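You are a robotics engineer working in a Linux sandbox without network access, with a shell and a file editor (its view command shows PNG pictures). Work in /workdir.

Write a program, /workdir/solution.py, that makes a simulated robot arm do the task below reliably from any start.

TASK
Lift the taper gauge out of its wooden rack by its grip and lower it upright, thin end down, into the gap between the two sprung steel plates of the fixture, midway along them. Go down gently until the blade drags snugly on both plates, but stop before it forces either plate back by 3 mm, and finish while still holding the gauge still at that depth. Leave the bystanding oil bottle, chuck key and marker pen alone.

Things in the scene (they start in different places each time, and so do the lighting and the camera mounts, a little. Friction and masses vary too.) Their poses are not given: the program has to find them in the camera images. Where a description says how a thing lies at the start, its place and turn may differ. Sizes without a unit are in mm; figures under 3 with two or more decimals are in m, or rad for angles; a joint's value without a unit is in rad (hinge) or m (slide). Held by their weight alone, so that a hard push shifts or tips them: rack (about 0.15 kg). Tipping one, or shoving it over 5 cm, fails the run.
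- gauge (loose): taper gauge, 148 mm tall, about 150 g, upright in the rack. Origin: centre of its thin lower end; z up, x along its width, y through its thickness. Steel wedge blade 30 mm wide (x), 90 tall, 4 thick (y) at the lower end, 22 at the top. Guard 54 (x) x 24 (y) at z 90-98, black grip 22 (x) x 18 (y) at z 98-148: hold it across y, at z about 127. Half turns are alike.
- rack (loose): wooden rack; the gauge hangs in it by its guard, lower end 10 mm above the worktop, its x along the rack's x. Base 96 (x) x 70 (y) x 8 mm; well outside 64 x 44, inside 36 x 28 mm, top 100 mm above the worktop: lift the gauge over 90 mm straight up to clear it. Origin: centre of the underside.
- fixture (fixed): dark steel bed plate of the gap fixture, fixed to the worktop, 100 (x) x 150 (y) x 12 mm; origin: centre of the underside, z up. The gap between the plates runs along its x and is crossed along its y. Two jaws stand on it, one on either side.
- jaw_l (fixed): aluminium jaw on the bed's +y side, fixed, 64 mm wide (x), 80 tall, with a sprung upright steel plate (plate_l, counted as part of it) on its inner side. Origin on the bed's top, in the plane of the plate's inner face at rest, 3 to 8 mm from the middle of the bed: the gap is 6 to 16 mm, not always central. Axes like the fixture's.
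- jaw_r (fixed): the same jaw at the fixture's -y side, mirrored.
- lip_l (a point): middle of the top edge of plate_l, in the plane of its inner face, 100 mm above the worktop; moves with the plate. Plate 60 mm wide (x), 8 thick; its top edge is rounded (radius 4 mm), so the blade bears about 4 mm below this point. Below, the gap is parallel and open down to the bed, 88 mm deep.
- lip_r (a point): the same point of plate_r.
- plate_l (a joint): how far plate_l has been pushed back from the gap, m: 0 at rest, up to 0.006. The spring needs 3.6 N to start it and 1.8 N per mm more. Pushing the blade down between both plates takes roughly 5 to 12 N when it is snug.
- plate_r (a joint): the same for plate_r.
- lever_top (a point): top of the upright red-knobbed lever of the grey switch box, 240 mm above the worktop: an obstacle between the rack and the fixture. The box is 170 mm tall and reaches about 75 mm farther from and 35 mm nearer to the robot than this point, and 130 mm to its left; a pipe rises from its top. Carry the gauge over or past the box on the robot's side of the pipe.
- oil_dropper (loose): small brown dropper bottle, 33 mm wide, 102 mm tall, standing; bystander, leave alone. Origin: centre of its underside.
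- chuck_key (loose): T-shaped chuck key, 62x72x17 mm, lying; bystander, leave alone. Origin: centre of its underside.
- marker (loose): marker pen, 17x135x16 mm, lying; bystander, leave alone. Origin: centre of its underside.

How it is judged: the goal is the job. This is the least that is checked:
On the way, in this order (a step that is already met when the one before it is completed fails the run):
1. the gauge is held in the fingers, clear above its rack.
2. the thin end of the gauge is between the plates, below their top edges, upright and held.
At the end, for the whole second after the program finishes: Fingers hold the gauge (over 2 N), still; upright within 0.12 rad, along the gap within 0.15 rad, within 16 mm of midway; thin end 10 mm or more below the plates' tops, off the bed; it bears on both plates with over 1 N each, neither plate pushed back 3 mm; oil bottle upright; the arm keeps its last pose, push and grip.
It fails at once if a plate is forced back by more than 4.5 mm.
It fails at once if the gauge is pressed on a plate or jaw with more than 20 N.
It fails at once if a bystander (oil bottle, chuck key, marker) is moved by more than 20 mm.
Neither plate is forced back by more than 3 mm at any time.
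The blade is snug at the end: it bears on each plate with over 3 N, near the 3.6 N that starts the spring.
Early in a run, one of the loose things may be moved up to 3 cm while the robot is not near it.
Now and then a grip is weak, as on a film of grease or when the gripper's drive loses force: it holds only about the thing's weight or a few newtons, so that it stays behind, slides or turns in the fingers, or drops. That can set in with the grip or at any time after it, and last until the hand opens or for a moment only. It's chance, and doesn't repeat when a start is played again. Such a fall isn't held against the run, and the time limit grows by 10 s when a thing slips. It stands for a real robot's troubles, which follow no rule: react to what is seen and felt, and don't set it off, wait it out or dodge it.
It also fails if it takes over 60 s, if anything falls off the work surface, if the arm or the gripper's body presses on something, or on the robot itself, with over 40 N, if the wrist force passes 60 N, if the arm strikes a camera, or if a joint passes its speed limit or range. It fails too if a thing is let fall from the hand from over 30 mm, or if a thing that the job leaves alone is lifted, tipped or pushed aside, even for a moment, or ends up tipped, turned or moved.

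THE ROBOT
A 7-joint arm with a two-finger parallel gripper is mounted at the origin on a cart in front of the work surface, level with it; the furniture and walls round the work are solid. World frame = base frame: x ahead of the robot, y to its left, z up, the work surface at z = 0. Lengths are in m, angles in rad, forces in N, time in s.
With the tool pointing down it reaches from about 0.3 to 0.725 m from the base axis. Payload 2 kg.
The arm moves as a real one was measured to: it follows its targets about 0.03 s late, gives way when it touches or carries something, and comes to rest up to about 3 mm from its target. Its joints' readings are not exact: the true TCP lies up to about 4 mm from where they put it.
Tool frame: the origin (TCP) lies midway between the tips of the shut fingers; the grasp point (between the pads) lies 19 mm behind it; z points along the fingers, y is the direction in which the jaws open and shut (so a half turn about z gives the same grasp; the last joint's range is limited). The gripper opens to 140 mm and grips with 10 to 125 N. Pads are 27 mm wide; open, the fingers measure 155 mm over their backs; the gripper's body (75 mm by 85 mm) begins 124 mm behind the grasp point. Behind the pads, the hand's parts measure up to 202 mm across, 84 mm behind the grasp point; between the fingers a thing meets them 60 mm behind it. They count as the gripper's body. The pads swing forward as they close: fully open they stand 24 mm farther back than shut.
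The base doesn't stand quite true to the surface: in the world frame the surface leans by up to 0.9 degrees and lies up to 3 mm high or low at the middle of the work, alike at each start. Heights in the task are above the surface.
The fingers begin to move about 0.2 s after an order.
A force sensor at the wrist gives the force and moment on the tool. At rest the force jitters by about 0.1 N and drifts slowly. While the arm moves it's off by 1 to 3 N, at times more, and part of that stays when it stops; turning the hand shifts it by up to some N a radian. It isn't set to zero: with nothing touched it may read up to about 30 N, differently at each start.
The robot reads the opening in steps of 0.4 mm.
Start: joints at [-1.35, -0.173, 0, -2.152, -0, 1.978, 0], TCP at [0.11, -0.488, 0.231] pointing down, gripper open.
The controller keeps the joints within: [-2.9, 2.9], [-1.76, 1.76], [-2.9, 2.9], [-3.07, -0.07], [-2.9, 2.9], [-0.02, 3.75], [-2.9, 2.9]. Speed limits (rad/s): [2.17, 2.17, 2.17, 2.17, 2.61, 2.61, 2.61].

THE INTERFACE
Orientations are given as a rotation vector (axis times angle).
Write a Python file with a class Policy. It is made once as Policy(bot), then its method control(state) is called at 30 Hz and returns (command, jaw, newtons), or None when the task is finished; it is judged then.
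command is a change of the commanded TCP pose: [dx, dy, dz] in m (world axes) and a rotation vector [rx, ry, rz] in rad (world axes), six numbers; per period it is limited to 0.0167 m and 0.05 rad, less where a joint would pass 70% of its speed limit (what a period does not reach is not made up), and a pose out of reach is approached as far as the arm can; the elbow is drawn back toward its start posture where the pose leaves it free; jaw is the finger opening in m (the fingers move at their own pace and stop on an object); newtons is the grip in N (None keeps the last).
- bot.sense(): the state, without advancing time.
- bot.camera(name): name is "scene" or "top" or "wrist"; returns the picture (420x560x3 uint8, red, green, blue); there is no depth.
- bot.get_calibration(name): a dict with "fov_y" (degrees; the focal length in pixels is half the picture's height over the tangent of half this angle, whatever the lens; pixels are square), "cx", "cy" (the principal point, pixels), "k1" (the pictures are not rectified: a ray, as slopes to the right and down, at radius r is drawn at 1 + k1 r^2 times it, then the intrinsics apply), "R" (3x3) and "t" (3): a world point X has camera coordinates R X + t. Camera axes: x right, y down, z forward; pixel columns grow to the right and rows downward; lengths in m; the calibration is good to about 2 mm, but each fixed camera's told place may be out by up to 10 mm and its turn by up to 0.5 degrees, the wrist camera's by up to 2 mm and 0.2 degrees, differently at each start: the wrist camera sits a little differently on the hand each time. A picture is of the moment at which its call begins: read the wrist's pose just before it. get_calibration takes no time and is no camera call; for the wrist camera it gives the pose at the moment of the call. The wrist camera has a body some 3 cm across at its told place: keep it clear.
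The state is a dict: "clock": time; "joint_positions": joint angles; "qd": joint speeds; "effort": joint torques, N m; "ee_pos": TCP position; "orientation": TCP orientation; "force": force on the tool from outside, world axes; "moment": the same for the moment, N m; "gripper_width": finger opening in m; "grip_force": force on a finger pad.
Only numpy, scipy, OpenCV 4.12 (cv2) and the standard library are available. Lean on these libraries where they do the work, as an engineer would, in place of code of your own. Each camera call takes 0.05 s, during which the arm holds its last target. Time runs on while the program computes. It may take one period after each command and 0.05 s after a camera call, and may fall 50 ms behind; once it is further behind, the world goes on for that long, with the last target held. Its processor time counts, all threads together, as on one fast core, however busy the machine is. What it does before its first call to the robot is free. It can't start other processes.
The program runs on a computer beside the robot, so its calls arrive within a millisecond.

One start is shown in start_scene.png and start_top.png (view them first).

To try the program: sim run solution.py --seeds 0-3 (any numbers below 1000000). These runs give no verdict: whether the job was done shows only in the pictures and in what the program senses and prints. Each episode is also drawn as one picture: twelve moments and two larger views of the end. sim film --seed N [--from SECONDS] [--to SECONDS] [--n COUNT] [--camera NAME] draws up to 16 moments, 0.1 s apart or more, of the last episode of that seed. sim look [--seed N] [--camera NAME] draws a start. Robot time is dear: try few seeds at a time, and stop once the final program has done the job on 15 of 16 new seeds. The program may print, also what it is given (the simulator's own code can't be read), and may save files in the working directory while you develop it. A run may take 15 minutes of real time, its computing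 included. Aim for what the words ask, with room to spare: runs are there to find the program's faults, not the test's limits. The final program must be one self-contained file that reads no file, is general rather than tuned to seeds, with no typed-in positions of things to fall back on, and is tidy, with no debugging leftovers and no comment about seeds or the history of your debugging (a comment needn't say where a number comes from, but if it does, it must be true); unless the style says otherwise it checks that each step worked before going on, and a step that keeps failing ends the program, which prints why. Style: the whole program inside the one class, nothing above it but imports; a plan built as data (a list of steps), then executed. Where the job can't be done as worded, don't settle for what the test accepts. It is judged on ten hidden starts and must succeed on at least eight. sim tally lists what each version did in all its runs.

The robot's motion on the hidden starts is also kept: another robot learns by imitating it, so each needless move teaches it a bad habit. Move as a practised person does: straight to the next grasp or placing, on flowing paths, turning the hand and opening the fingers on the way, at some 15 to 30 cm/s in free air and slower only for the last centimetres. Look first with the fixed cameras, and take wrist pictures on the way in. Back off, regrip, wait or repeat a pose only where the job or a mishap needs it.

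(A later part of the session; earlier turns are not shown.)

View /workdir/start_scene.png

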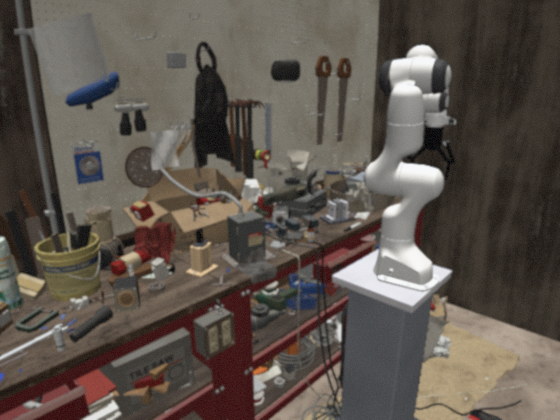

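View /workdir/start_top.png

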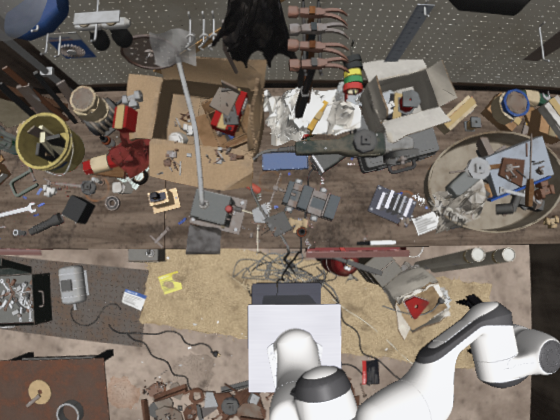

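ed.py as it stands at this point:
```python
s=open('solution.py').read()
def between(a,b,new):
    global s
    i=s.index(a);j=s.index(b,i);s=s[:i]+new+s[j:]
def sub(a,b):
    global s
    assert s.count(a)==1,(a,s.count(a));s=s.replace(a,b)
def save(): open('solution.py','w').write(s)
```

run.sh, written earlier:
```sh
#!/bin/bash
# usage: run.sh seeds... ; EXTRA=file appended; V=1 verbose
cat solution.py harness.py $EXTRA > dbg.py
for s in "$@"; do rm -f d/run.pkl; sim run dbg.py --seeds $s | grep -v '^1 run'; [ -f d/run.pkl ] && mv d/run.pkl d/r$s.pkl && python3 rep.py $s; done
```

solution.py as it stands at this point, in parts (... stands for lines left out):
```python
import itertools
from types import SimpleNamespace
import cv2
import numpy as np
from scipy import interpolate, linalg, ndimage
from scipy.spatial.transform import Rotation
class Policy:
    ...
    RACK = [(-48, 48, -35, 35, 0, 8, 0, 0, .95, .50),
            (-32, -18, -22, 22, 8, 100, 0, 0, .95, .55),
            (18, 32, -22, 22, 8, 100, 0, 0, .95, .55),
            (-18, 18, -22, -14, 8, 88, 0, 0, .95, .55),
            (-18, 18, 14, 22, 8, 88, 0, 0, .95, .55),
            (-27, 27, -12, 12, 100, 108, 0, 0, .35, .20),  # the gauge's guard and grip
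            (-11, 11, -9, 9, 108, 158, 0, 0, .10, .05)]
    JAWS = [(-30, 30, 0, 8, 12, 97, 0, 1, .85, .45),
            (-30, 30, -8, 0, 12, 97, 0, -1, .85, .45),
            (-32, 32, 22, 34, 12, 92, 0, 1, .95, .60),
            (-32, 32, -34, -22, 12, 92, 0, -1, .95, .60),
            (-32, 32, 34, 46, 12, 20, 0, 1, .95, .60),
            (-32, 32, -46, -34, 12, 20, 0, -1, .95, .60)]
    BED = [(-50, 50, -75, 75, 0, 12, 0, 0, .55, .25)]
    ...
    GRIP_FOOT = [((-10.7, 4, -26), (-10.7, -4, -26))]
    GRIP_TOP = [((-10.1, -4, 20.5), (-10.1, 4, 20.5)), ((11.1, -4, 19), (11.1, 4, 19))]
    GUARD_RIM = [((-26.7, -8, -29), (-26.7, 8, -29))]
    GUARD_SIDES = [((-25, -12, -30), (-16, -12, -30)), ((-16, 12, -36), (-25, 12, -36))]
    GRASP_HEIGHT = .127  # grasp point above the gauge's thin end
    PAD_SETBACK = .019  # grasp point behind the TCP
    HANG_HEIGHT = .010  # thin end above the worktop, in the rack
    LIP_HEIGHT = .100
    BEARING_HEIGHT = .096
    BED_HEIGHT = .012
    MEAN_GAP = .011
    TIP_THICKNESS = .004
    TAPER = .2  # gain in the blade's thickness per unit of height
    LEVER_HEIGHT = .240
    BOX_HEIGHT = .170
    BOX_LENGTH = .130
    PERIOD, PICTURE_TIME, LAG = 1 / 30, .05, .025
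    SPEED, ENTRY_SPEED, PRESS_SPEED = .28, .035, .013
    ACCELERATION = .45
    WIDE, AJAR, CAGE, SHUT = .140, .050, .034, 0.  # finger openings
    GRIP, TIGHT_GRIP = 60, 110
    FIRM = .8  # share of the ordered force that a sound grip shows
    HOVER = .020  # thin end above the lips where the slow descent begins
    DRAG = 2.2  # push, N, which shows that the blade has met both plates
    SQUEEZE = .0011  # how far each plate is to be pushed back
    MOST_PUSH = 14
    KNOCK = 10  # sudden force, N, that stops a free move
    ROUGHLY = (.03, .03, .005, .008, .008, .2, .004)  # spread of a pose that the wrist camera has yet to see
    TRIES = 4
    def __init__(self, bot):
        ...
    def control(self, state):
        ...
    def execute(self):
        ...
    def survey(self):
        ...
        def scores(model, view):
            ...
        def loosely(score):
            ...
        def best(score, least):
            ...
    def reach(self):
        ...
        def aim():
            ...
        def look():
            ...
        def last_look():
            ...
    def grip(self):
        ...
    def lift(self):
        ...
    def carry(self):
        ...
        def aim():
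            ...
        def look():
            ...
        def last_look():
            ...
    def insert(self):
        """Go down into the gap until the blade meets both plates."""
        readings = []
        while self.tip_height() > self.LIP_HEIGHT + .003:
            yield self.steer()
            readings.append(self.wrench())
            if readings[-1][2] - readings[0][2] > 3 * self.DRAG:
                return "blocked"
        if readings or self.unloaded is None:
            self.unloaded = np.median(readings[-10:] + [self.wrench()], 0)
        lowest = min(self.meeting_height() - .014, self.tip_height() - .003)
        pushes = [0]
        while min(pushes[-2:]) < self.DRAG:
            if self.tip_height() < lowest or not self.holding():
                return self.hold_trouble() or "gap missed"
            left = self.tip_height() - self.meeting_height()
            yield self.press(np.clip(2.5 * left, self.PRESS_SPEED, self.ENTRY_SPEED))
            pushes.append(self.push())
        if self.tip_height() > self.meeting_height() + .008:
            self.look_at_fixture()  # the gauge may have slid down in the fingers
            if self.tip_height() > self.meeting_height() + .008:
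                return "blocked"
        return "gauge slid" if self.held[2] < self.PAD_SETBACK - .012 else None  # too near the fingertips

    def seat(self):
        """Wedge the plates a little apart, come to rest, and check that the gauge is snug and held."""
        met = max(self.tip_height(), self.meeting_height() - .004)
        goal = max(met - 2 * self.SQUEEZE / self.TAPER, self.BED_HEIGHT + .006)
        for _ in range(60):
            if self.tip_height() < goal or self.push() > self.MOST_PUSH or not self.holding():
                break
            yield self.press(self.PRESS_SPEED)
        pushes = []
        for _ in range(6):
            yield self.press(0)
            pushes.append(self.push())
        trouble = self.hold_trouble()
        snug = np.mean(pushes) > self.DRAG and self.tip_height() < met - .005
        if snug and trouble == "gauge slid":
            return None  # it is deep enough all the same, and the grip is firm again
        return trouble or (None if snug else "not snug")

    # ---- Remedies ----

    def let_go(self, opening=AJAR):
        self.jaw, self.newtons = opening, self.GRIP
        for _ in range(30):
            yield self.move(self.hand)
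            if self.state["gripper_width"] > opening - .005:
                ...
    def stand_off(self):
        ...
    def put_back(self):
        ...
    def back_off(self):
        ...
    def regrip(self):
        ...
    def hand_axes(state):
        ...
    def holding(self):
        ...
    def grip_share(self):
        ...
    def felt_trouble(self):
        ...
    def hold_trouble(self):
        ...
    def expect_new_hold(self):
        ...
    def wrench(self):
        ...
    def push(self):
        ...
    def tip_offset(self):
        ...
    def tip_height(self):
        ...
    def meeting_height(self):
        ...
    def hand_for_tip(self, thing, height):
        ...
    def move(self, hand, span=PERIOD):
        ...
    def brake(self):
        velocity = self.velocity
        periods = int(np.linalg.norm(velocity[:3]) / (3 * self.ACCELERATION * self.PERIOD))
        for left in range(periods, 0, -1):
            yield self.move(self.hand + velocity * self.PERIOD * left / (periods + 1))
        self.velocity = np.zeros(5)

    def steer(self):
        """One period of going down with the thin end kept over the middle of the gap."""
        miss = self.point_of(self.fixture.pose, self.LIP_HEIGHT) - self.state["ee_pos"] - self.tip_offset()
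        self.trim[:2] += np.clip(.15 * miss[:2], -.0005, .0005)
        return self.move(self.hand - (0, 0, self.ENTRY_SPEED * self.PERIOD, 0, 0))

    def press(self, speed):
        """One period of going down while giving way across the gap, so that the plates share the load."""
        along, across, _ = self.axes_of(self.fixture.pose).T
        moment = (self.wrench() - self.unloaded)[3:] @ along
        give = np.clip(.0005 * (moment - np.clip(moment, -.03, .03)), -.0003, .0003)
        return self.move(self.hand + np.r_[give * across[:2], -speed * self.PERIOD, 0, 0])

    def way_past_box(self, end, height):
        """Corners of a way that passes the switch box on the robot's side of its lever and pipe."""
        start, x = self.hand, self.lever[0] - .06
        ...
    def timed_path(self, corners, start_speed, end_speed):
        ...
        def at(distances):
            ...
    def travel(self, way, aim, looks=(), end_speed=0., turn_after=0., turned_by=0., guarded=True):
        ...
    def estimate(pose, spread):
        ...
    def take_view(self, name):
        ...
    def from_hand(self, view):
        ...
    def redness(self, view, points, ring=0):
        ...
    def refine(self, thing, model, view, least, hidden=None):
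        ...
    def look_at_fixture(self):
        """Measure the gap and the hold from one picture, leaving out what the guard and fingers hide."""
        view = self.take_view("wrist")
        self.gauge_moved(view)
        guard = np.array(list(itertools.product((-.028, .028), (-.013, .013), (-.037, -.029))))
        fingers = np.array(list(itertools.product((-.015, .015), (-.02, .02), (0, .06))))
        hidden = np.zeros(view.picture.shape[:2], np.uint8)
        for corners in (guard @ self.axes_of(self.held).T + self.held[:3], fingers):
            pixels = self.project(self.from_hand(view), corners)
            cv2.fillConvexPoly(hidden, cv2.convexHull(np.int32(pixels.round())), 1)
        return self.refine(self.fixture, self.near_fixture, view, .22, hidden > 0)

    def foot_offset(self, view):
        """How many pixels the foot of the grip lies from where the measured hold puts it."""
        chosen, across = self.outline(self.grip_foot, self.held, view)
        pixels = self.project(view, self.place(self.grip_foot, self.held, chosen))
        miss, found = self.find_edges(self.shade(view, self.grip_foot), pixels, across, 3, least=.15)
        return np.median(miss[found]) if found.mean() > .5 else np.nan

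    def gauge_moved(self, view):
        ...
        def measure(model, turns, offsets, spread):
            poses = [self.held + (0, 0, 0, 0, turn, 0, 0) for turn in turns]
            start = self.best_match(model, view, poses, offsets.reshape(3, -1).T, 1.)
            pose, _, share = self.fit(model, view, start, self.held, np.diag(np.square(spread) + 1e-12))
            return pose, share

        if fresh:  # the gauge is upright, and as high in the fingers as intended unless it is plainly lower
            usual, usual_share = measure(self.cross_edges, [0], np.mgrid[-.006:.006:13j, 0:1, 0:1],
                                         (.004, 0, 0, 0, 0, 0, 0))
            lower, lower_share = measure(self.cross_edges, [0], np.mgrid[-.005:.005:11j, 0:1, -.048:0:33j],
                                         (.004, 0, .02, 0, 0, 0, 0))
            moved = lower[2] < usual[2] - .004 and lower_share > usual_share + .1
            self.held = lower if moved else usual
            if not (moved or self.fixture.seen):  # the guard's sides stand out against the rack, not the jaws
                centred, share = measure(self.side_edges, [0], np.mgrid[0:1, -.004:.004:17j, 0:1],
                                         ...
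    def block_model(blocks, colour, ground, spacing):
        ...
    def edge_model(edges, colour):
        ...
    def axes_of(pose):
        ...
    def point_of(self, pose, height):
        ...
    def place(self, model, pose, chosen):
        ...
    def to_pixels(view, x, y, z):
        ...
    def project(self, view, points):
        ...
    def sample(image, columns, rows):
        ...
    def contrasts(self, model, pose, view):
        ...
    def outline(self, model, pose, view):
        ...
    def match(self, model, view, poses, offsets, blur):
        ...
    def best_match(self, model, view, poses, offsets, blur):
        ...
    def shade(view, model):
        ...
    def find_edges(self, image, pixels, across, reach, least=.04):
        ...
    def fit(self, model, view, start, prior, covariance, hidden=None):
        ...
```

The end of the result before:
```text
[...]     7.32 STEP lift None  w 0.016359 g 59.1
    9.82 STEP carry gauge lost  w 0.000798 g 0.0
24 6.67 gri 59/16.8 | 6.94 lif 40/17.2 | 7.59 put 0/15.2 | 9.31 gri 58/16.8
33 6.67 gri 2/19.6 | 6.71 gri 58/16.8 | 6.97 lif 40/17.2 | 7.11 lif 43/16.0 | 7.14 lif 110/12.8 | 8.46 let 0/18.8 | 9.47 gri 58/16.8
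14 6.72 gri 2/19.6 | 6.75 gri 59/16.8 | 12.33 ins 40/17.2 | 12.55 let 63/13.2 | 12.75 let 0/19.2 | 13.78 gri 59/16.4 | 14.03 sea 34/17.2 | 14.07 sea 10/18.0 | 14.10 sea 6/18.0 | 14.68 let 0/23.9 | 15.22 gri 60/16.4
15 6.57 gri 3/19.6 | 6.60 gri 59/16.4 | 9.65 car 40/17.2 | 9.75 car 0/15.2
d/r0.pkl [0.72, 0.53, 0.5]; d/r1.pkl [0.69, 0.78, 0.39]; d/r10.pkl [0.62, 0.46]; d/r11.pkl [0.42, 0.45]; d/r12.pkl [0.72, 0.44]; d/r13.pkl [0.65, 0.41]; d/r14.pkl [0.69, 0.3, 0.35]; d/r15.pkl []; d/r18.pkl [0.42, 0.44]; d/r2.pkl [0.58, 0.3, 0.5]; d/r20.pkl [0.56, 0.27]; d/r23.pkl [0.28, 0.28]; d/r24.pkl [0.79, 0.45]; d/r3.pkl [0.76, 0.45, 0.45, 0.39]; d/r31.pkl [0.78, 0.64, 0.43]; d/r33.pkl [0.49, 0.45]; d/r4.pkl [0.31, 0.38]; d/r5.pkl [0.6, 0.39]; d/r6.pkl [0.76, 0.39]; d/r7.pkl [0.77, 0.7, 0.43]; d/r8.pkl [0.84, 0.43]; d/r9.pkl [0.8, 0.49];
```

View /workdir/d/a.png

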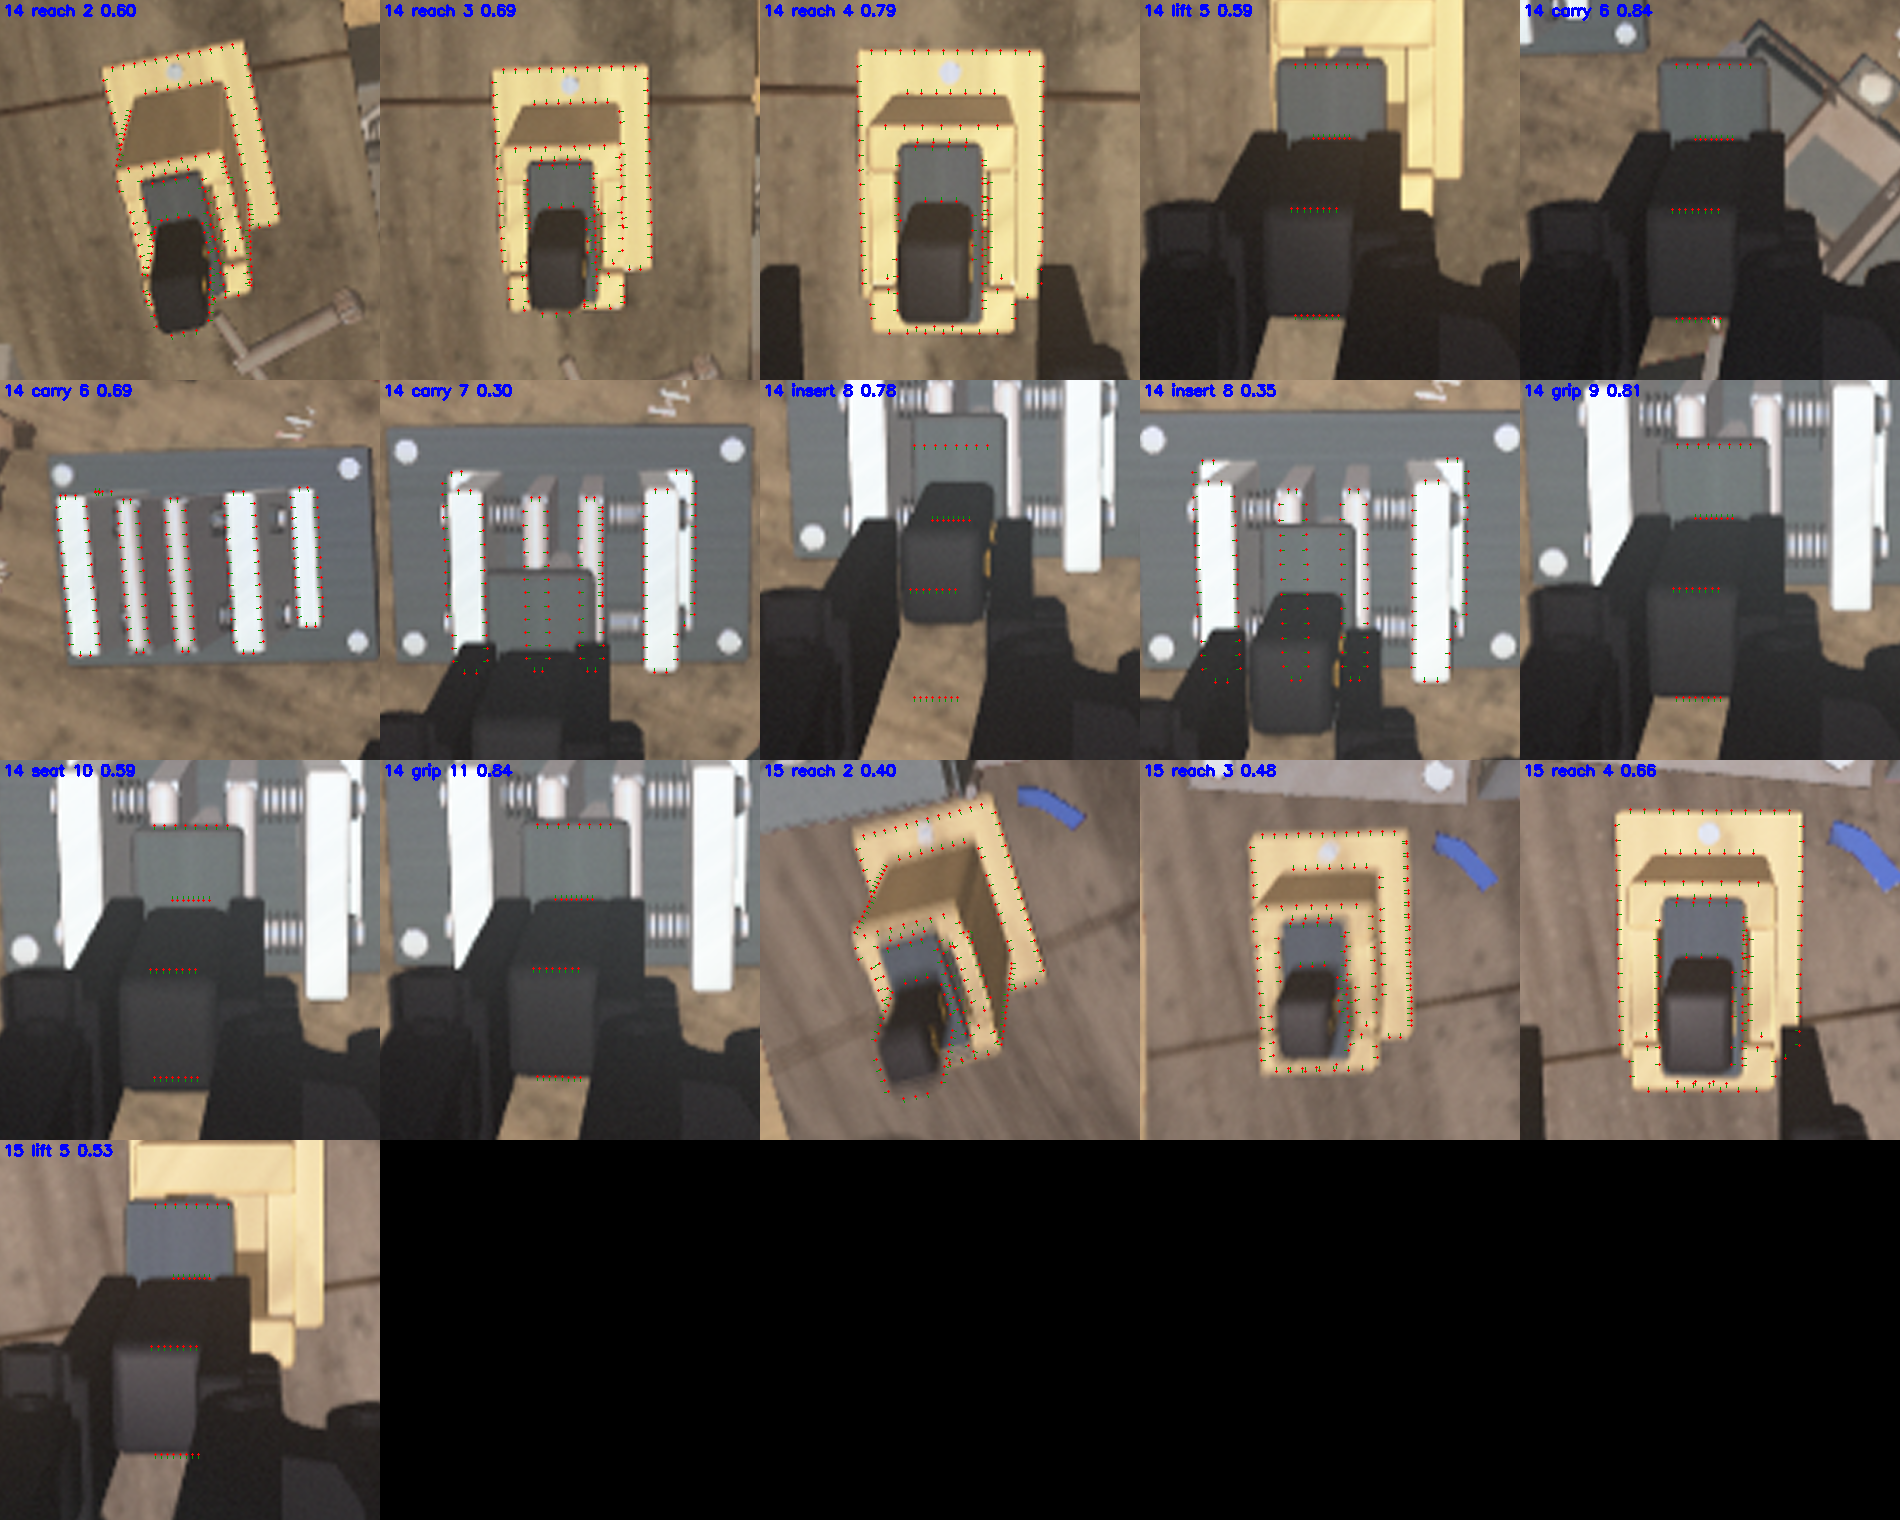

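```bash
cd /workdir; python3 - <<'E'
from ed import *
between("    def steer","    def press",'''    def steer(self):
        """One period of lining the thin end up with the gap, going down as far as the aim allows."""
        step = self.hand_for_tip(self.fixture, self.LIP_HEIGHT) - self.hand
        miss = self.point_of(self.fixture.pose, self.LIP_HEIGHT) - self.state["ee_pos"] - self.tip_offset()
        self.trim[:2] += np.clip(.15 * (miss[:2] - step[:2]), -.0005, .0005)
        headroom = self.tip_height() - self.LIP_HEIGHT - 2 * abs(miss @ self.axes_of(self.fixture.pose)[:, 1])
        step *= .15
        step[2] = -np.clip(headroom / 2, 0, self.ENTRY_SPEED * self.PERIOD)
        return self.move(self.hand + step)

''')
sub("> 3 * self.DRAG:","> 3 * self.DRAG or len(readings) * self.PERIOD > 3:")
sub("least=.15)","least=.08)")
sub("view, .22, hidden","view, .16 if self.fixture.seen else .22, hidden")
sub("-.004:.004:17j","-.005:.005:21j")
between("        if snug and trouble ==","    # ---- Remedies",'''        # A slide does no harm if the gauge is deep enough all the same and the grip is firm again.
        if not snug or trouble not in (None, "gauge slid"):
            return trouble or "not snug"
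        sideways = (self.wrench() - self.unloaded)[:3] @ self.axes_of(self.fixture.pose)[:, 1]
        print(f"Snug in a {1000 * self.fixture.pose[6]:.1f} mm gap, {1000 * (met - self.tip_height()):.0f} mm past "
              f"meeting both plates: push {np.mean(pushes):.1f} N, sideways {sideways:.1f} N, "
              f"grip {self.state['grip_force']:.0f} N.")
        return None

''')
save()
E
cat > i5.py <<'E'
Logged=Policy
class Policy(Logged):
    k=0;j=0
    def refine(s,t,m,v,least,hidden=None):
        if t is s.rack:
            s.k+=1
            if s.k==1: t.pose[:2]+=(.022,-.022)
            if s.k<=3: return False
            return super().refine(t,m,v,least,hidden)
        s.j+=1
        if s.j==1: return False
        r=super().refine(t,m,v,least,hidden)
        if s.j==2: t.pose[1]+=.009
        return r
E
V=1 EXTRA=i5.py ./run.sh 18 | grep -v drawn; sed -n 1,480p solution.py; awk 'length>120' solution.py
```

```text
seed 18: ran (19.64 s, 0.76 s of it while the program computed)
  peaks (forces smoothed over 0.04 s; joint_speed as a share of its limit): {'wrist_N': 7.85, 'joint_speed': 0.63}
  printed:
    Step 'reach': not seen; going on with 'stand off'.
    Step 'insert': blocked; going on with 'back off'.
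    Snug in a 7.2 mm gap, 12 mm past meeting both plates: push 9.3 N, sideways 0.1 N, grip 110 N.
    0.89 STEP survey None (array([0.558 , 0.436 , 1.8326]), array([ 0.486 , -0.308 , -0.5236]), array([0.458, 0.208, 0.23 ])) w 0.140049 g 0.0
    5.53 STEP reach not seen  w 0.049875 g 0.0
    5.71 STEP let_go None  w 0.049875 g 0.0
    6.74   fit near_rack 5 [ 0.556   0.4332 -0.0022 -0.0041 -0.0012  1.7564  0.011 ] 0.27
    7.26   fit near_rack 6 [ 0.5563  0.4329 -0.003  -0.0042  0.0026  1.7697  0.011 ] 0.48
    8.07 STEP reach None  w 0.049875 g 0.0
    8.47 STEP grip None  w 0.016758 g 58.3
    9.01   fit cross_edges 7 [0.0019 0.     0.019  0.     0.     0.     0.    ] 0.84
    9.01   fit cross_edges 7 [ 0.0012  0.      0.0208  0.      0.     -0.      0.    ] 0.66
    9.01   fit side_edges 7 [ 0.0019 -0.0004  0.019   0.      0.      0.      0.    ] 0.94
    9.16 STEP lift None  w 0.016758 g 58.3
    12.39   fit cross_edges 8 [ 0.0017 -0.0004  0.016   0.      0.0026  0.      0.    ] 0.81
    13.44   fit near_fixture 9 [ 0.4876 -0.3225 -0.0039 -0.0099 -0.002  -0.4272  0.0069] 0.36
    13.59 STEP carry None  w 0.014763 g 109.5
    14.32   fit near_fixture 10 [ 0.4877 -0.3224 -0.0039 -0.0165 -0.0007 -0.4201  0.0071] 0.44
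    14.32 STEP insert blocked tip 99.9 expected 80.6 gap 7.1 push 3.5 w 0.014763 g 110.1
    15.07 STEP back_off None  w 0.014763 g 109.6
    15.11   fit near_fixture 11 [ 0.4879 -0.3223 -0.0049 -0.0128 -0.0019 -0.4196  0.0071] 0.43
    15.29   fit near_fixture 12 [ 0.4882 -0.3225 -0.0083 -0.0105 -0.0024 -0.4168  0.0072] 0.48
    15.44 STEP carry None  w 0.014763 g 109.6
    16.71 STEP insert None tip 85.0 expected 79.9 gap 7.2 push 2.6 w 0.014763 g 109.7
    18.14 STEP seat None tip 73.0 expected 79.9 gap 7.2 push 9.3 w 0.014763 g 110.4
    end F [-0.2  0.   9.3] M [-0.01  0.21  0.02] max Mx in insert 0.15 tilt 0.004 min grip 9.5
import itertools
from types import SimpleNamespace

import cv2
import numpy as np
from scipy import interpolate, linalg, ndimage
from scipy.spatial.transform import Rotation


class Policy:
    """Lifts the taper gauge out of its rack and seats it snugly between the sprung plates.

    Things are found by matching block models to the edges in the pictures. A thing's pose is
    [x, y, z, roll, pitch, yaw, gap]; only the fixture uses the gap. A hand pose is
    [x, y, z, pitch, yaw] of the hand frame: the tool frame turned over so that its z points up.
    """

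    # Blocks, in mm: x from, to; y from, to; z from, to; how far each y face draws in at the bottom;
    # the way it moves when the gap widens; brightness (0 to 1) of its top and of its sides.
    RACK = [(-48, 48, -35, 35, 0, 8, 0, 0, .95, .50),
            (-32, -18, -22, 22, 8, 100, 0, 0, .95, .55),
            (18, 32, -22, 22, 8, 100, 0, 0, .95, .55),
            (-18, 18, -22, -14, 8, 88, 0, 0, .95, .55),
            (-18, 18, 14, 22, 8, 88, 0, 0, .95, .55),
            (-27, 27, -12, 12, 100, 108, 0, 0, .35, .20),  # the gauge's guard and grip
            (-11, 11, -9, 9, 108, 158, 0, 0, .10, .05)]
    JAWS = [(-30, 30, 0, 8, 12, 97, 0, 1, .85, .45),
            (-30, 30, -8, 0, 12, 97, 0, -1, .85, .45),
            (-32, 32, 22, 34, 12, 92, 0, 1, .95, .60),
            (-32, 32, -34, -22, 12, 92, 0, -1, .95, .60),
            (-32, 32, 34, 46, 12, 20, 0, 1, .95, .60),
            (-32, 32, -46, -34, 12, 20, 0, -1, .95, .60)]
    BED = [(-50, 50, -75, 75, 0, 12, 0, 0, .55, .25)]
    # Edges of the held gauge that the wrist camera sees between the fingers, in mm from the grasp
    # point. Seen from above, each has its brighter side on the right.
    GRIP_FOOT = [((-10.7, 4, -26), (-10.7, -4, -26))]
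    GRIP_TOP = [((-10.1, -4, 20.5), (-10.1, 4, 20.5)), ((11.1, -4, 19), (11.1, 4, 19))]
    GUARD_RIM = [((-26.7, -8, -29), (-26.7, 8, -29))]
    GUARD_SIDES = [((-25, -12, -30), (-16, -12, -30)), ((-16, 12, -36), (-25, 12, -36))]

    GRASP_HEIGHT = .127  # grasp point above the gauge's thin end
    PAD_SETBACK = .019  # grasp point behind the TCP
    HANG_HEIGHT = .010  # thin end above the worktop, in the rack
    LIP_HEIGHT = .100
    BEARING_HEIGHT = .096
    BED_HEIGHT = .012
    MEAN_GAP = .011
    TIP_THICKNESS = .004
    TAPER = .2  # gain in the blade's thickness per unit of height
    LEVER_HEIGHT = .240
    BOX_HEIGHT = .170
    BOX_LENGTH = .130

    PERIOD, PICTURE_TIME, LAG = 1 / 30, .05, .025
    SPEED, ENTRY_SPEED, PRESS_SPEED = .28, .035, .013
    ACCELERATION = .45
    WIDE, AJAR, CAGE, SHUT = .140, .050, .034, 0.  # finger openings
    GRIP, TIGHT_GRIP = 60, 110
    FIRM = .8  # share of the ordered force that a sound grip shows
    HOVER = .020  # thin end above the lips where the slow descent begins
    DRAG = 2.2  # push, N, which shows that the blade has met both plates
    SQUEEZE = .0011  # how far each plate is to be pushed back
    MOST_PUSH = 14
    KNOCK = 10  # sudden force, N, that stops a free move
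    ROUGHLY = (.03, .03, .005, .008, .008, .2, .004)  # spread of a pose that the wrist camera has yet to see
    TRIES = 4

    def __init__(self, bot):
        cv2.setNumThreads(1)
        wood, steel, bluish = (.7, .5, -.2), (.2, .3, .5), (-.8, .3, 1.5)
        self.far_rack = self.block_model(self.RACK, wood, .38, .016)
        self.near_rack = self.block_model(self.RACK, wood, .38, .006)
        self.far_fixture = self.block_model(self.JAWS + self.BED, bluish, .3, .020)
        self.near_fixture = self.block_model(self.JAWS, steel, .5, .005)
        self.grip_foot = self.edge_model(self.GRIP_FOOT, steel)
        self.cross_edges = self.edge_model(self.GRIP_FOOT + self.GRIP_TOP + self.GUARD_RIM, steel)
        self.side_edges = self.edge_model(self.GUARD_SIDES, wood)

        # A step: its name, what it does, and what follows each kind of trouble. Trouble that is
        # not listed ends the program.
        self.plan = [
            ("survey", self.survey, {"not seen": "survey"}),
            ("reach", self.reach, {"not seen": "stand off", "blocked": "stand off"}),
            ("grip", self.grip, {"gauge lost": "stand off", "weak grip": "let go"}),
            ("lift", self.lift, {"gauge lost": "let go", "gauge slid": "put back",
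                                 "weak grip": "put back", "blocked": "put back"}),
            ("carry", self.carry, {"not seen": "back off", "blocked": "back off",
                                   "left in rack": "let go", "left in gap": "regrip"}),
            ("insert", self.insert, {"blocked": "back off", "gap missed": "back off", "gauge slid": "regrip",
                                     "weak grip": "regrip", "gauge lost": "regrip"}),
            ("seat", self.seat, {"not snug": "back off", "gauge slid": "regrip",
                                 "weak grip": "regrip", "gauge lost": "regrip"}),
        ]
        # A remedy: what it does, and the step at which the plan is taken up again.
        self.remedies = {
            "stand off": (self.stand_off, "reach"),
            "let go": (self.let_go, "reach"),
            "put back": (self.put_back, "reach"),
            "back off": (self.back_off, "carry"),
            "regrip": (self.regrip, "insert"),
        }

        self.bot = bot
        self.state = bot.sense()
        _, pitch, yaw = Rotation.from_matrix(self.hand_axes(self.state)).as_euler("xyz")
        self.hand = np.r_[self.state["ee_pos"], pitch, yaw]  # where the hand is meant to be
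        self.sent = self.hand.copy()  # what the arm has been told
        self.velocity = np.zeros(5)
        self.trim = np.zeros(5)  # makes up for the arm's standing error
        self.jaw, self.newtons = self.WIDE, self.GRIP
        self.rack = self.fixture = self.lever = None
        self.held = np.zeros(7)  # pose of the gauge's grasp point in the hand frame
        self.foot_mark = None  # where the foot of the grip showed when that was measured
        self.unloaded = None  # the wrist's reading while the gauge hangs free
        self.commands = self.execute()

    def control(self, state):
        was_firm = self.grip_share() > self.FIRM
        self.state = state
        if self.jaw == self.SHUT and was_firm and self.grip_share() <= self.FIRM:
            self.newtons = self.TIGHT_GRIP  # the grip is giving: squeeze harder
        return next(self.commands, None)

    def execute(self):
        """Work through the plan, yielding one command per period."""
        names = [name for name, _, _ in self.plan]
        failures = dict.fromkeys(names, 0)
        index = 0
        while index < len(self.plan):
            name, action, on_trouble = self.plan[index]
            trouble = yield from action()
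            if not trouble:
                index += 1
                continue
            yield from self.brake()
            failures[name] += 1
            following = on_trouble.get(trouble)
            if not following or failures[name] == self.TRIES:
                print(f"Giving up at step '{name}', try {failures[name]}: {trouble}.")
                return
            print(f"Step '{name}': {trouble}; going on with '{following}'.")
            if following in self.remedies:
                remedy, resume = self.remedies[following]
                trouble = yield from remedy()
                if trouble:
                    print(f"Giving up: '{following}' did not work: {trouble}.")
                    return
                following = resume
            index = names.index(following)

    # ---- Steps: each returns None, or what went wrong ----

    def survey(self):
        """Find the rack, the fixture and the lever with the fixed cameras."""
        top, scene = self.take_view("top"), self.take_view("scene")
        grid = np.mgrid[.33:.70:.004, -.64:.64:.004]
        places = np.c_[grid.reshape(2, -1).T, np.zeros(grid[0].size)]
        yaws = np.arange(12) * np.pi / 12

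        def scores(model, view):
            result = np.zeros((len(yaws), len(places)))
            tiles = (places - places[0]) // .22 @ (100, 1, 0)
            for tile in np.unique(tiles):
                middle = places[tiles == tile].mean(0)
                poses = [np.r_[middle, 0, 0, yaw, self.MEAN_GAP] for yaw in yaws]
                result[:, tiles == tile] = self.match(model, view, poses, places[tiles == tile] - middle, 1.)
            return result

        def loosely(score):
            """The fixed cameras disagree by some centimetres, so one only has to agree nearby."""
            return ndimage.maximum_filter(score.reshape(-1, *grid[0].shape), (1, 35, 23)).reshape(score.shape)

        def best(score, least):
            k, i = np.unravel_index(score.argmax(), score.shape)
            bearing = np.arctan2(places[i, 1], places[i, 0])
            yaw = bearing + (yaws[k] - bearing + np.pi / 2) % np.pi - np.pi / 2
            return score[k, i] > least and self.estimate(np.r_[places[i], 0, 0, yaw, self.MEAN_GAP], self.ROUGHLY)

        self.rack = best(scores(self.far_rack, top) + 2 * loosely(scores(self.far_rack, scene)), .42)
        self.fixture = best(scores(self.far_fixture, top), .22)
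        yield self.move(self.hand)
        if not (self.rack and self.fixture):
            return "not seen"
        between = (places[:, 1] - self.rack.pose[1]) * (places[:, 1] - self.fixture.pose[1]) < 0
        knobs = places + (0, 0, self.LEVER_HEIGHT - .01)
        confirmed = loosely(self.redness(scene, knobs)) > .05
        redness = self.redness(top, knobs, ring=7) * between * confirmed
        self.lever = knobs[redness.argmax()]
        return None if redness.max() > .08 else "not seen"

    def reach(self):
        """Pass the switch box and come down round the grip, looking on the way in."""
        def aim():
            return self.hand_for_tip(self.rack, self.HANG_HEIGHT)

        def look():
            self.refine(self.rack, self.near_rack, self.take_view("wrist"), .2)
            self.jaw = self.AJAR

        def last_look():
            look()
            return None if self.rack.seen else "not seen"

        self.expect_new_hold()
        height = self.LEVER_HEIGHT + .04
        way = self.way_past_box(aim(), height)
        if way:
            way.append(np.r_[aim()[:2], height])
        return (yield from self.travel(way, aim, [(.26, look), (.17, look), (.08, last_look)], turned_by=.2))

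    def grip(self):
        self.jaw = self.SHUT
        for _ in range(21):
            yield self.move(self.hand)
            if self.grip_share() > self.FIRM:
                break
        yield self.move(self.hand)
        return self.felt_trouble()

    def lift(self):
        """Start up out of the rack, and see that the gauge comes along while the well still guides it."""
        goal = self.hand + (0, 0, .085, 0, 0)
        trouble = yield from self.travel([], lambda: goal, [(.03, self.hold_trouble)], end_speed=.18)
        return trouble or self.felt_trouble()

    def carry(self):
        """Rise clear, pass the switch box and bring the thin end over the gap, looking on the way in."""
        def aim():
            return self.hand_for_tip(self.fixture, self.LIP_HEIGHT + self.HOVER)

        def look():
            self.look_at_fixture()

        def last_look():
            return None if self.look_at_fixture() else "not seen"

        height = self.BOX_HEIGHT + .045 + self.GRASP_HEIGHT - self.PAD_SETBACK
        way = self.way_past_box(aim(), height)
        if way:
            way = [np.r_[self.hand[:2], height], *way, aim()[:3] + (0, 0, .06)]
        looks = [(.16, look), (.008, last_look)]
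        trouble = yield from self.travel(way, aim, looks, self.ENTRY_SPEED, turn_after=.07, turned_by=.12)
        if trouble == "gauge lost":
            for thing, place in ((self.rack, "left in rack"), (self.fixture, "left in gap")):
                if np.linalg.norm(self.hand[:2] - thing.pose[:2]) < .015:
                    return place
        return trouble or (None if self.fixture.seen else "not seen")

    def insert(self):
        """Go down into the gap until the blade meets both plates."""
        readings = []
        while self.tip_height() > self.LIP_HEIGHT + .003:
            yield self.steer()
            readings.append(self.wrench())
            if readings[-1][2] - readings[0][2] > 3 * self.DRAG or len(readings) * self.PERIOD > 3:
                return "blocked"
        if readings or self.unloaded is None:
            self.unloaded = np.median(readings[-10:] + [self.wrench()], 0)
        lowest = min(self.meeting_height() - .014, self.tip_height() - .003)
        pushes = [0]
        while min(pushes[-2:]) < self.DRAG:
            if self.tip_height() < lowest or not self.holding():
                return self.hold_trouble() or "gap missed"
            left = self.tip_height() - self.meeting_height()
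            yield self.press(np.clip(2.5 * left, self.PRESS_SPEED, self.ENTRY_SPEED))
            pushes.append(self.push())
        if self.tip_height() > self.meeting_height() + .008:
            self.look_at_fixture()  # the gauge may have slid down in the fingers
            if self.tip_height() > self.meeting_height() + .008:
                return "blocked"
        return "gauge slid" if self.held[2] < self.PAD_SETBACK - .012 else None  # too near the fingertips

    def seat(self):
        """Wedge the plates a little apart, come to rest, and check that the gauge is snug and held."""
        met = max(self.tip_height(), self.meeting_height() - .004)
        goal = max(met - 2 * self.SQUEEZE / self.TAPER, self.BED_HEIGHT + .006)
        for _ in range(60):
            if self.tip_height() < goal or self.push() > self.MOST_PUSH or not self.holding():
                break
            yield self.press(self.PRESS_SPEED)
        pushes = []
        for _ in range(6):
            yield self.press(0)
            pushes.append(self.push())
        trouble = self.hold_trouble()
        snug = np.mean(pushes) > self.DRAG and self.tip_height() < met - .005
        # A slide does no harm if the gauge is deep enough all the same and the grip is firm again.
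        if not snug or trouble not in (None, "gauge slid"):
            return trouble or "not snug"
        sideways = (self.wrench() - self.unloaded)[:3] @ self.axes_of(self.fixture.pose)[:, 1]
        print(f"Snug in a {1000 * self.fixture.pose[6]:.1f} mm gap, {1000 * (met - self.tip_height()):.0f} mm past "
              f"meeting both plates: push {np.mean(pushes):.1f} N, sideways {sideways:.1f} N, "
              f"grip {self.state['grip_force']:.0f} N.")
        return None

    # ---- Remedies ----

    def let_go(self, opening=AJAR):
        self.jaw, self.newtons = opening, self.GRIP
        for _ in range(30):
            yield self.move(self.hand)
            if self.state["gripper_width"] > opening - .005:
                return None
        return "the fingers do not open"

    def stand_off(self):
        """Open the hand and rise to where the rack can be searched for afresh."""
        trouble = yield from self.let_go()
        goal = np.r_[self.hand[:2], self.LEVER_HEIGHT + .02, self.hand[3:]]
        self.rack = self.estimate(self.rack.pose, self.ROUGHLY)
        return trouble or (yield from self.travel([], lambda: goal, guarded=False))

    def put_back(self):
        """Hang the gauge in the rack again; meeting the rack early only shortens the way down."""
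        goal = self.hand.copy()
        goal[2] = self.hand_for_tip(self.rack, self.HANG_HEIGHT + .002)[2]
        yield from self.travel([], lambda: goal)
        return (yield from self.let_go())

    def back_off(self):
        """Draw the gauge straight up to where the fixture can be searched for afresh."""
        goal = self.hand + (0, 0, max(self.LIP_HEIGHT + 2 * self.HOVER - self.tip_height(), self.HOVER), 0, 0)
        self.fixture = self.estimate(self.fixture.pose, self.ROUGHLY)
        return (yield from self.travel([], lambda: goal, guarded=False))

    def regrip(self):
        """Take a fresh hold of the gauge while it stands in the gap."""
        height = min(self.tip_height(), self.meeting_height()) if self.holding() else self.meeting_height()
        trouble = yield from self.let_go(self.CAGE if self.holding() else self.AJAR)
        self.expect_new_hold()
        goal = self.hand_for_tip(self.fixture, height)
        trouble = trouble or (yield from self.travel([], lambda: goal))
        if trouble:
            return trouble
        yield from self.grip()
        self.gauge_moved(self.take_view("wrist"))
        return None if self.holding() else "gauge lost"

    # ---- What the arm feels, and where the gauge is ----

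    @staticmethod
    def hand_axes(state):
        return Rotation.from_rotvec(state["orientation"]).as_matrix() * (1, -1, -1)

    def holding(self):
        return .006 < self.state["gripper_width"] < .021

    def grip_share(self):
        """The force felt on the pads, as a share of what was ordered."""
        return self.state["grip_force"] / self.newtons

    def felt_trouble(self):
        if not self.holding():
            return "gauge lost"
        return "weak grip" if self.state["grip_force"] < self.GRIP / 2 else None

    def hold_trouble(self):
        """What the fingers and a wrist picture show to be wrong with the hold, if anything."""
        if self.holding() and self.gauge_moved(self.take_view("wrist")):
            return "gauge slid" if self.grip_share() > self.FIRM else "weak grip"
        return self.felt_trouble()

    def expect_new_hold(self):
        """Take the gauge to sit in the hand as intended; sideways the fingers always centre it alike."""
        self.held[[0, 2, 4]] = 0, self.PAD_SETBACK, 0
        self.foot_mark = None

    def wrench(self):
        return np.r_[self.state["force"], self.state["moment"]]

    def push(self):
        return (self.wrench() - self.unloaded)[2]

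    def tip_offset(self):
        """From the TCP to the gauge's thin end."""
        return self.hand_axes(self.state) @ self.point_of(self.held, -self.GRASP_HEIGHT)

    def tip_height(self):
        return self.state["ee_pos"][2] + self.tip_offset()[2] - self.fixture.pose[2]

    def meeting_height(self):
        """Height of the thin end at which the blade just fills the gap that was seen."""
        return self.BEARING_HEIGHT - (self.fixture.pose[6] - self.TIP_THICKNESS) / self.TAPER

    def hand_for_tip(self, thing, height):
        """The hand pose that has the gauge upright and square to a thing, its thin end this high over it."""
        angles = -self.held[4], thing.pose[5]
        offset = Rotation.from_euler("yz", angles).apply(self.point_of(self.held, -self.GRASP_HEIGHT))
        return np.r_[self.point_of(thing.pose, height) - offset, angles]

    # ---- Motion ----

    def move(self, hand, span=PERIOD):
        """The command that takes the hand to its next pose, `span` seconds farther along its way."""
        self.velocity, self.hand = (hand - self.hand) / span, hand
        change = hand + self.trim - self.sent
        change /= max(1, np.linalg.norm(change[:3]) / .016, np.linalg.norm(change[3:]) / .048)
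        before = Rotation.from_euler("yz", self.sent[3:])
        self.sent = self.sent + change
        turn = Rotation.from_euler("yz", self.sent[3:]) * before.inv()
        return np.r_[change[:3], turn.as_rotvec()], self.jaw, self.newtons

    def brake(self):
        velocity = self.velocity
        periods = int(np.linalg.norm(velocity[:3]) / (3 * self.ACCELERATION * self.PERIOD))
        for left in range(periods, 0, -1):
            yield self.move(self.hand + velocity * self.PERIOD * left / (periods + 1))
        self.velocity = np.zeros(5)

    def steer(self):
        """One period of lining the thin end up with the gap, going down as far as the aim allows."""
        step = self.hand_for_tip(self.fixture, self.LIP_HEIGHT) - self.hand
        miss = self.point_of(self.fixture.pose, self.LIP_HEIGHT) - self.state["ee_pos"] - self.tip_offset()
        self.trim[:2] += np.clip(.15 * (miss[:2] - step[:2]), -.0005, .0005)
        headroom = self.tip_height() - self.LIP_HEIGHT - 2 * abs(miss @ self.axes_of(self.fixture.pose)[:, 1])
        step *= .15
        step[2] = -np.clip(headroom / 2, 0, self.ENTRY_SPEED * self.PERIOD)
        return self.move(self.hand + step)

    def press(self, speed):
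        """One period of going down while giving way across the gap, so that the plates share the load."""
        along, across, _ = self.axes_of(self.fixture.pose).T
        moment = (self.wrench() - self.unloaded)[3:] @ along
        give = np.clip(.0005 * (moment - np.clip(moment, -.03, .03)), -.0003, .0003)
        return self.move(self.hand + np.r_[give * across[:2], -speed * self.PERIOD, 0, 0])

    def way_past_box(self, end, height):
        """Corners of a way that passes the switch box on the robot's side of its lever and pipe."""
        start, x = self.hand, self.lever[0] - .06
        sides = sorted((self.lever[1] - .04, self.lever[1] + self.BOX_LENGTH - .03), key=lambda y: abs(y - start[1]))
        way = [np.array([x, y, height]) for y in sides if (y - start[1]) * (y - end[1]) < 0]
        if way:
            middle = (start[:3] + way[0]) / 2
            if np.hypot(*middle[:2]) < .36:  # swing round the robot's own base
                way.insert(0, np.r_[middle[:2] * .38 / np.hypot(*middle[:2]), middle[2]])
        return way

    def timed_path(self, corners, start_speed, end_speed):
        """Round off a polyline and time it: times, and the point and distance gone at each."""
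        corners = np.array(corners)
        legs = np.diff(corners, axis=0)
        lengths = np.linalg.norm(legs, axis=1) + 1e-9
        share = np.linspace(0, 1, 40)[:, None]
        line = [corners[:1]]
        for i, corner in enumerate(corners[1:-1]):
            before, after = corner - legs[i] / 2, corner + legs[i + 1] / 2
            if lengths[i] > 3 * lengths[i + 1]:
                before = corner - legs[i] * 1.5 * lengths[i + 1] / lengths[i]
            if lengths[i + 1] > 3 * lengths[i]:
                after = corner + legs[i + 1] * 1.5 * lengths[i] / lengths[i + 1]
            line.append((1 - share) ** 2 * before + 2 * share * (1 - share) * corner + share ** 2 * after)
        line = np.vstack(line + [corners[-1:]])
        marks = np.r_[0, np.cumsum(np.linalg.norm(np.diff(line, axis=0), axis=1) + 1e-9)]

        def at(distances):
            return np.column_stack([np.interp(distances, marks, column) for column in line.T])

        gone, step = np.linspace(0, marks[-1], int(marks[-1] / .004) + 5, retstep=True)
        bend = np.linalg.norm(np.gradient(np.gradient(at(gone), step, axis=0), step, axis=0), axis=1)
        speed = np.minimum(self.SPEED, np.sqrt(2 * self.ACCELERATION / (bend + 1e-9)))
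        speed = np.minimum(speed, np.maximum(end_speed, np.interp(gone[::-1], (0, .045, .4), (.04, .15, self.SPEED))))
        speed = np.minimum(speed, np.interp(np.hypot(*at(gone).T[:2]), (.62, .72), (self.SPEED, .18)))  # arm stretched
        speed[0], speed[-1] = start_speed, end_speed
        speed = np.sqrt((speed ** 2 + 2 * self.ACCELERATION * abs(gone - gone[:, None])).min(1))
        times = np.r_[0, np.cumsum(2 * step / (speed[1:] + speed[:-1]))]
        return times, np.c_[at(gone), gone]

    def travel(self, way, aim, looks=(), end_speed=0., turn_after=0., turned_by=0., guarded=True):
        """Flow past the corners in `way` to the hand pose `aim()`, which may change meanwhile.

        Each look is (distance left, function that takes one picture); if it reports trouble the move
        ends. The hand turns between `turn_after` from the start and `turned_by` from the end. A
        guarded move stops short at a sudden force.
        """
        start, planned = self.hand, aim()
        times, path = self.timed_path([start[:3], *way, planned[:3]], np.linalg.norm(self.velocity[:3]), end_speed)
        length = path[-1, 3]
        turned = np.interp(path[:, 3], (min(turn_after, length / 4), max(length - turned_by, length / 2)), (0, 1))
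        turned = ndimage.uniform_filter1d(turned, 1 + len(turned) // 8, mode="nearest")
        course = interpolate.make_interp_spline(times, np.c_[path, turned], k=1)
```

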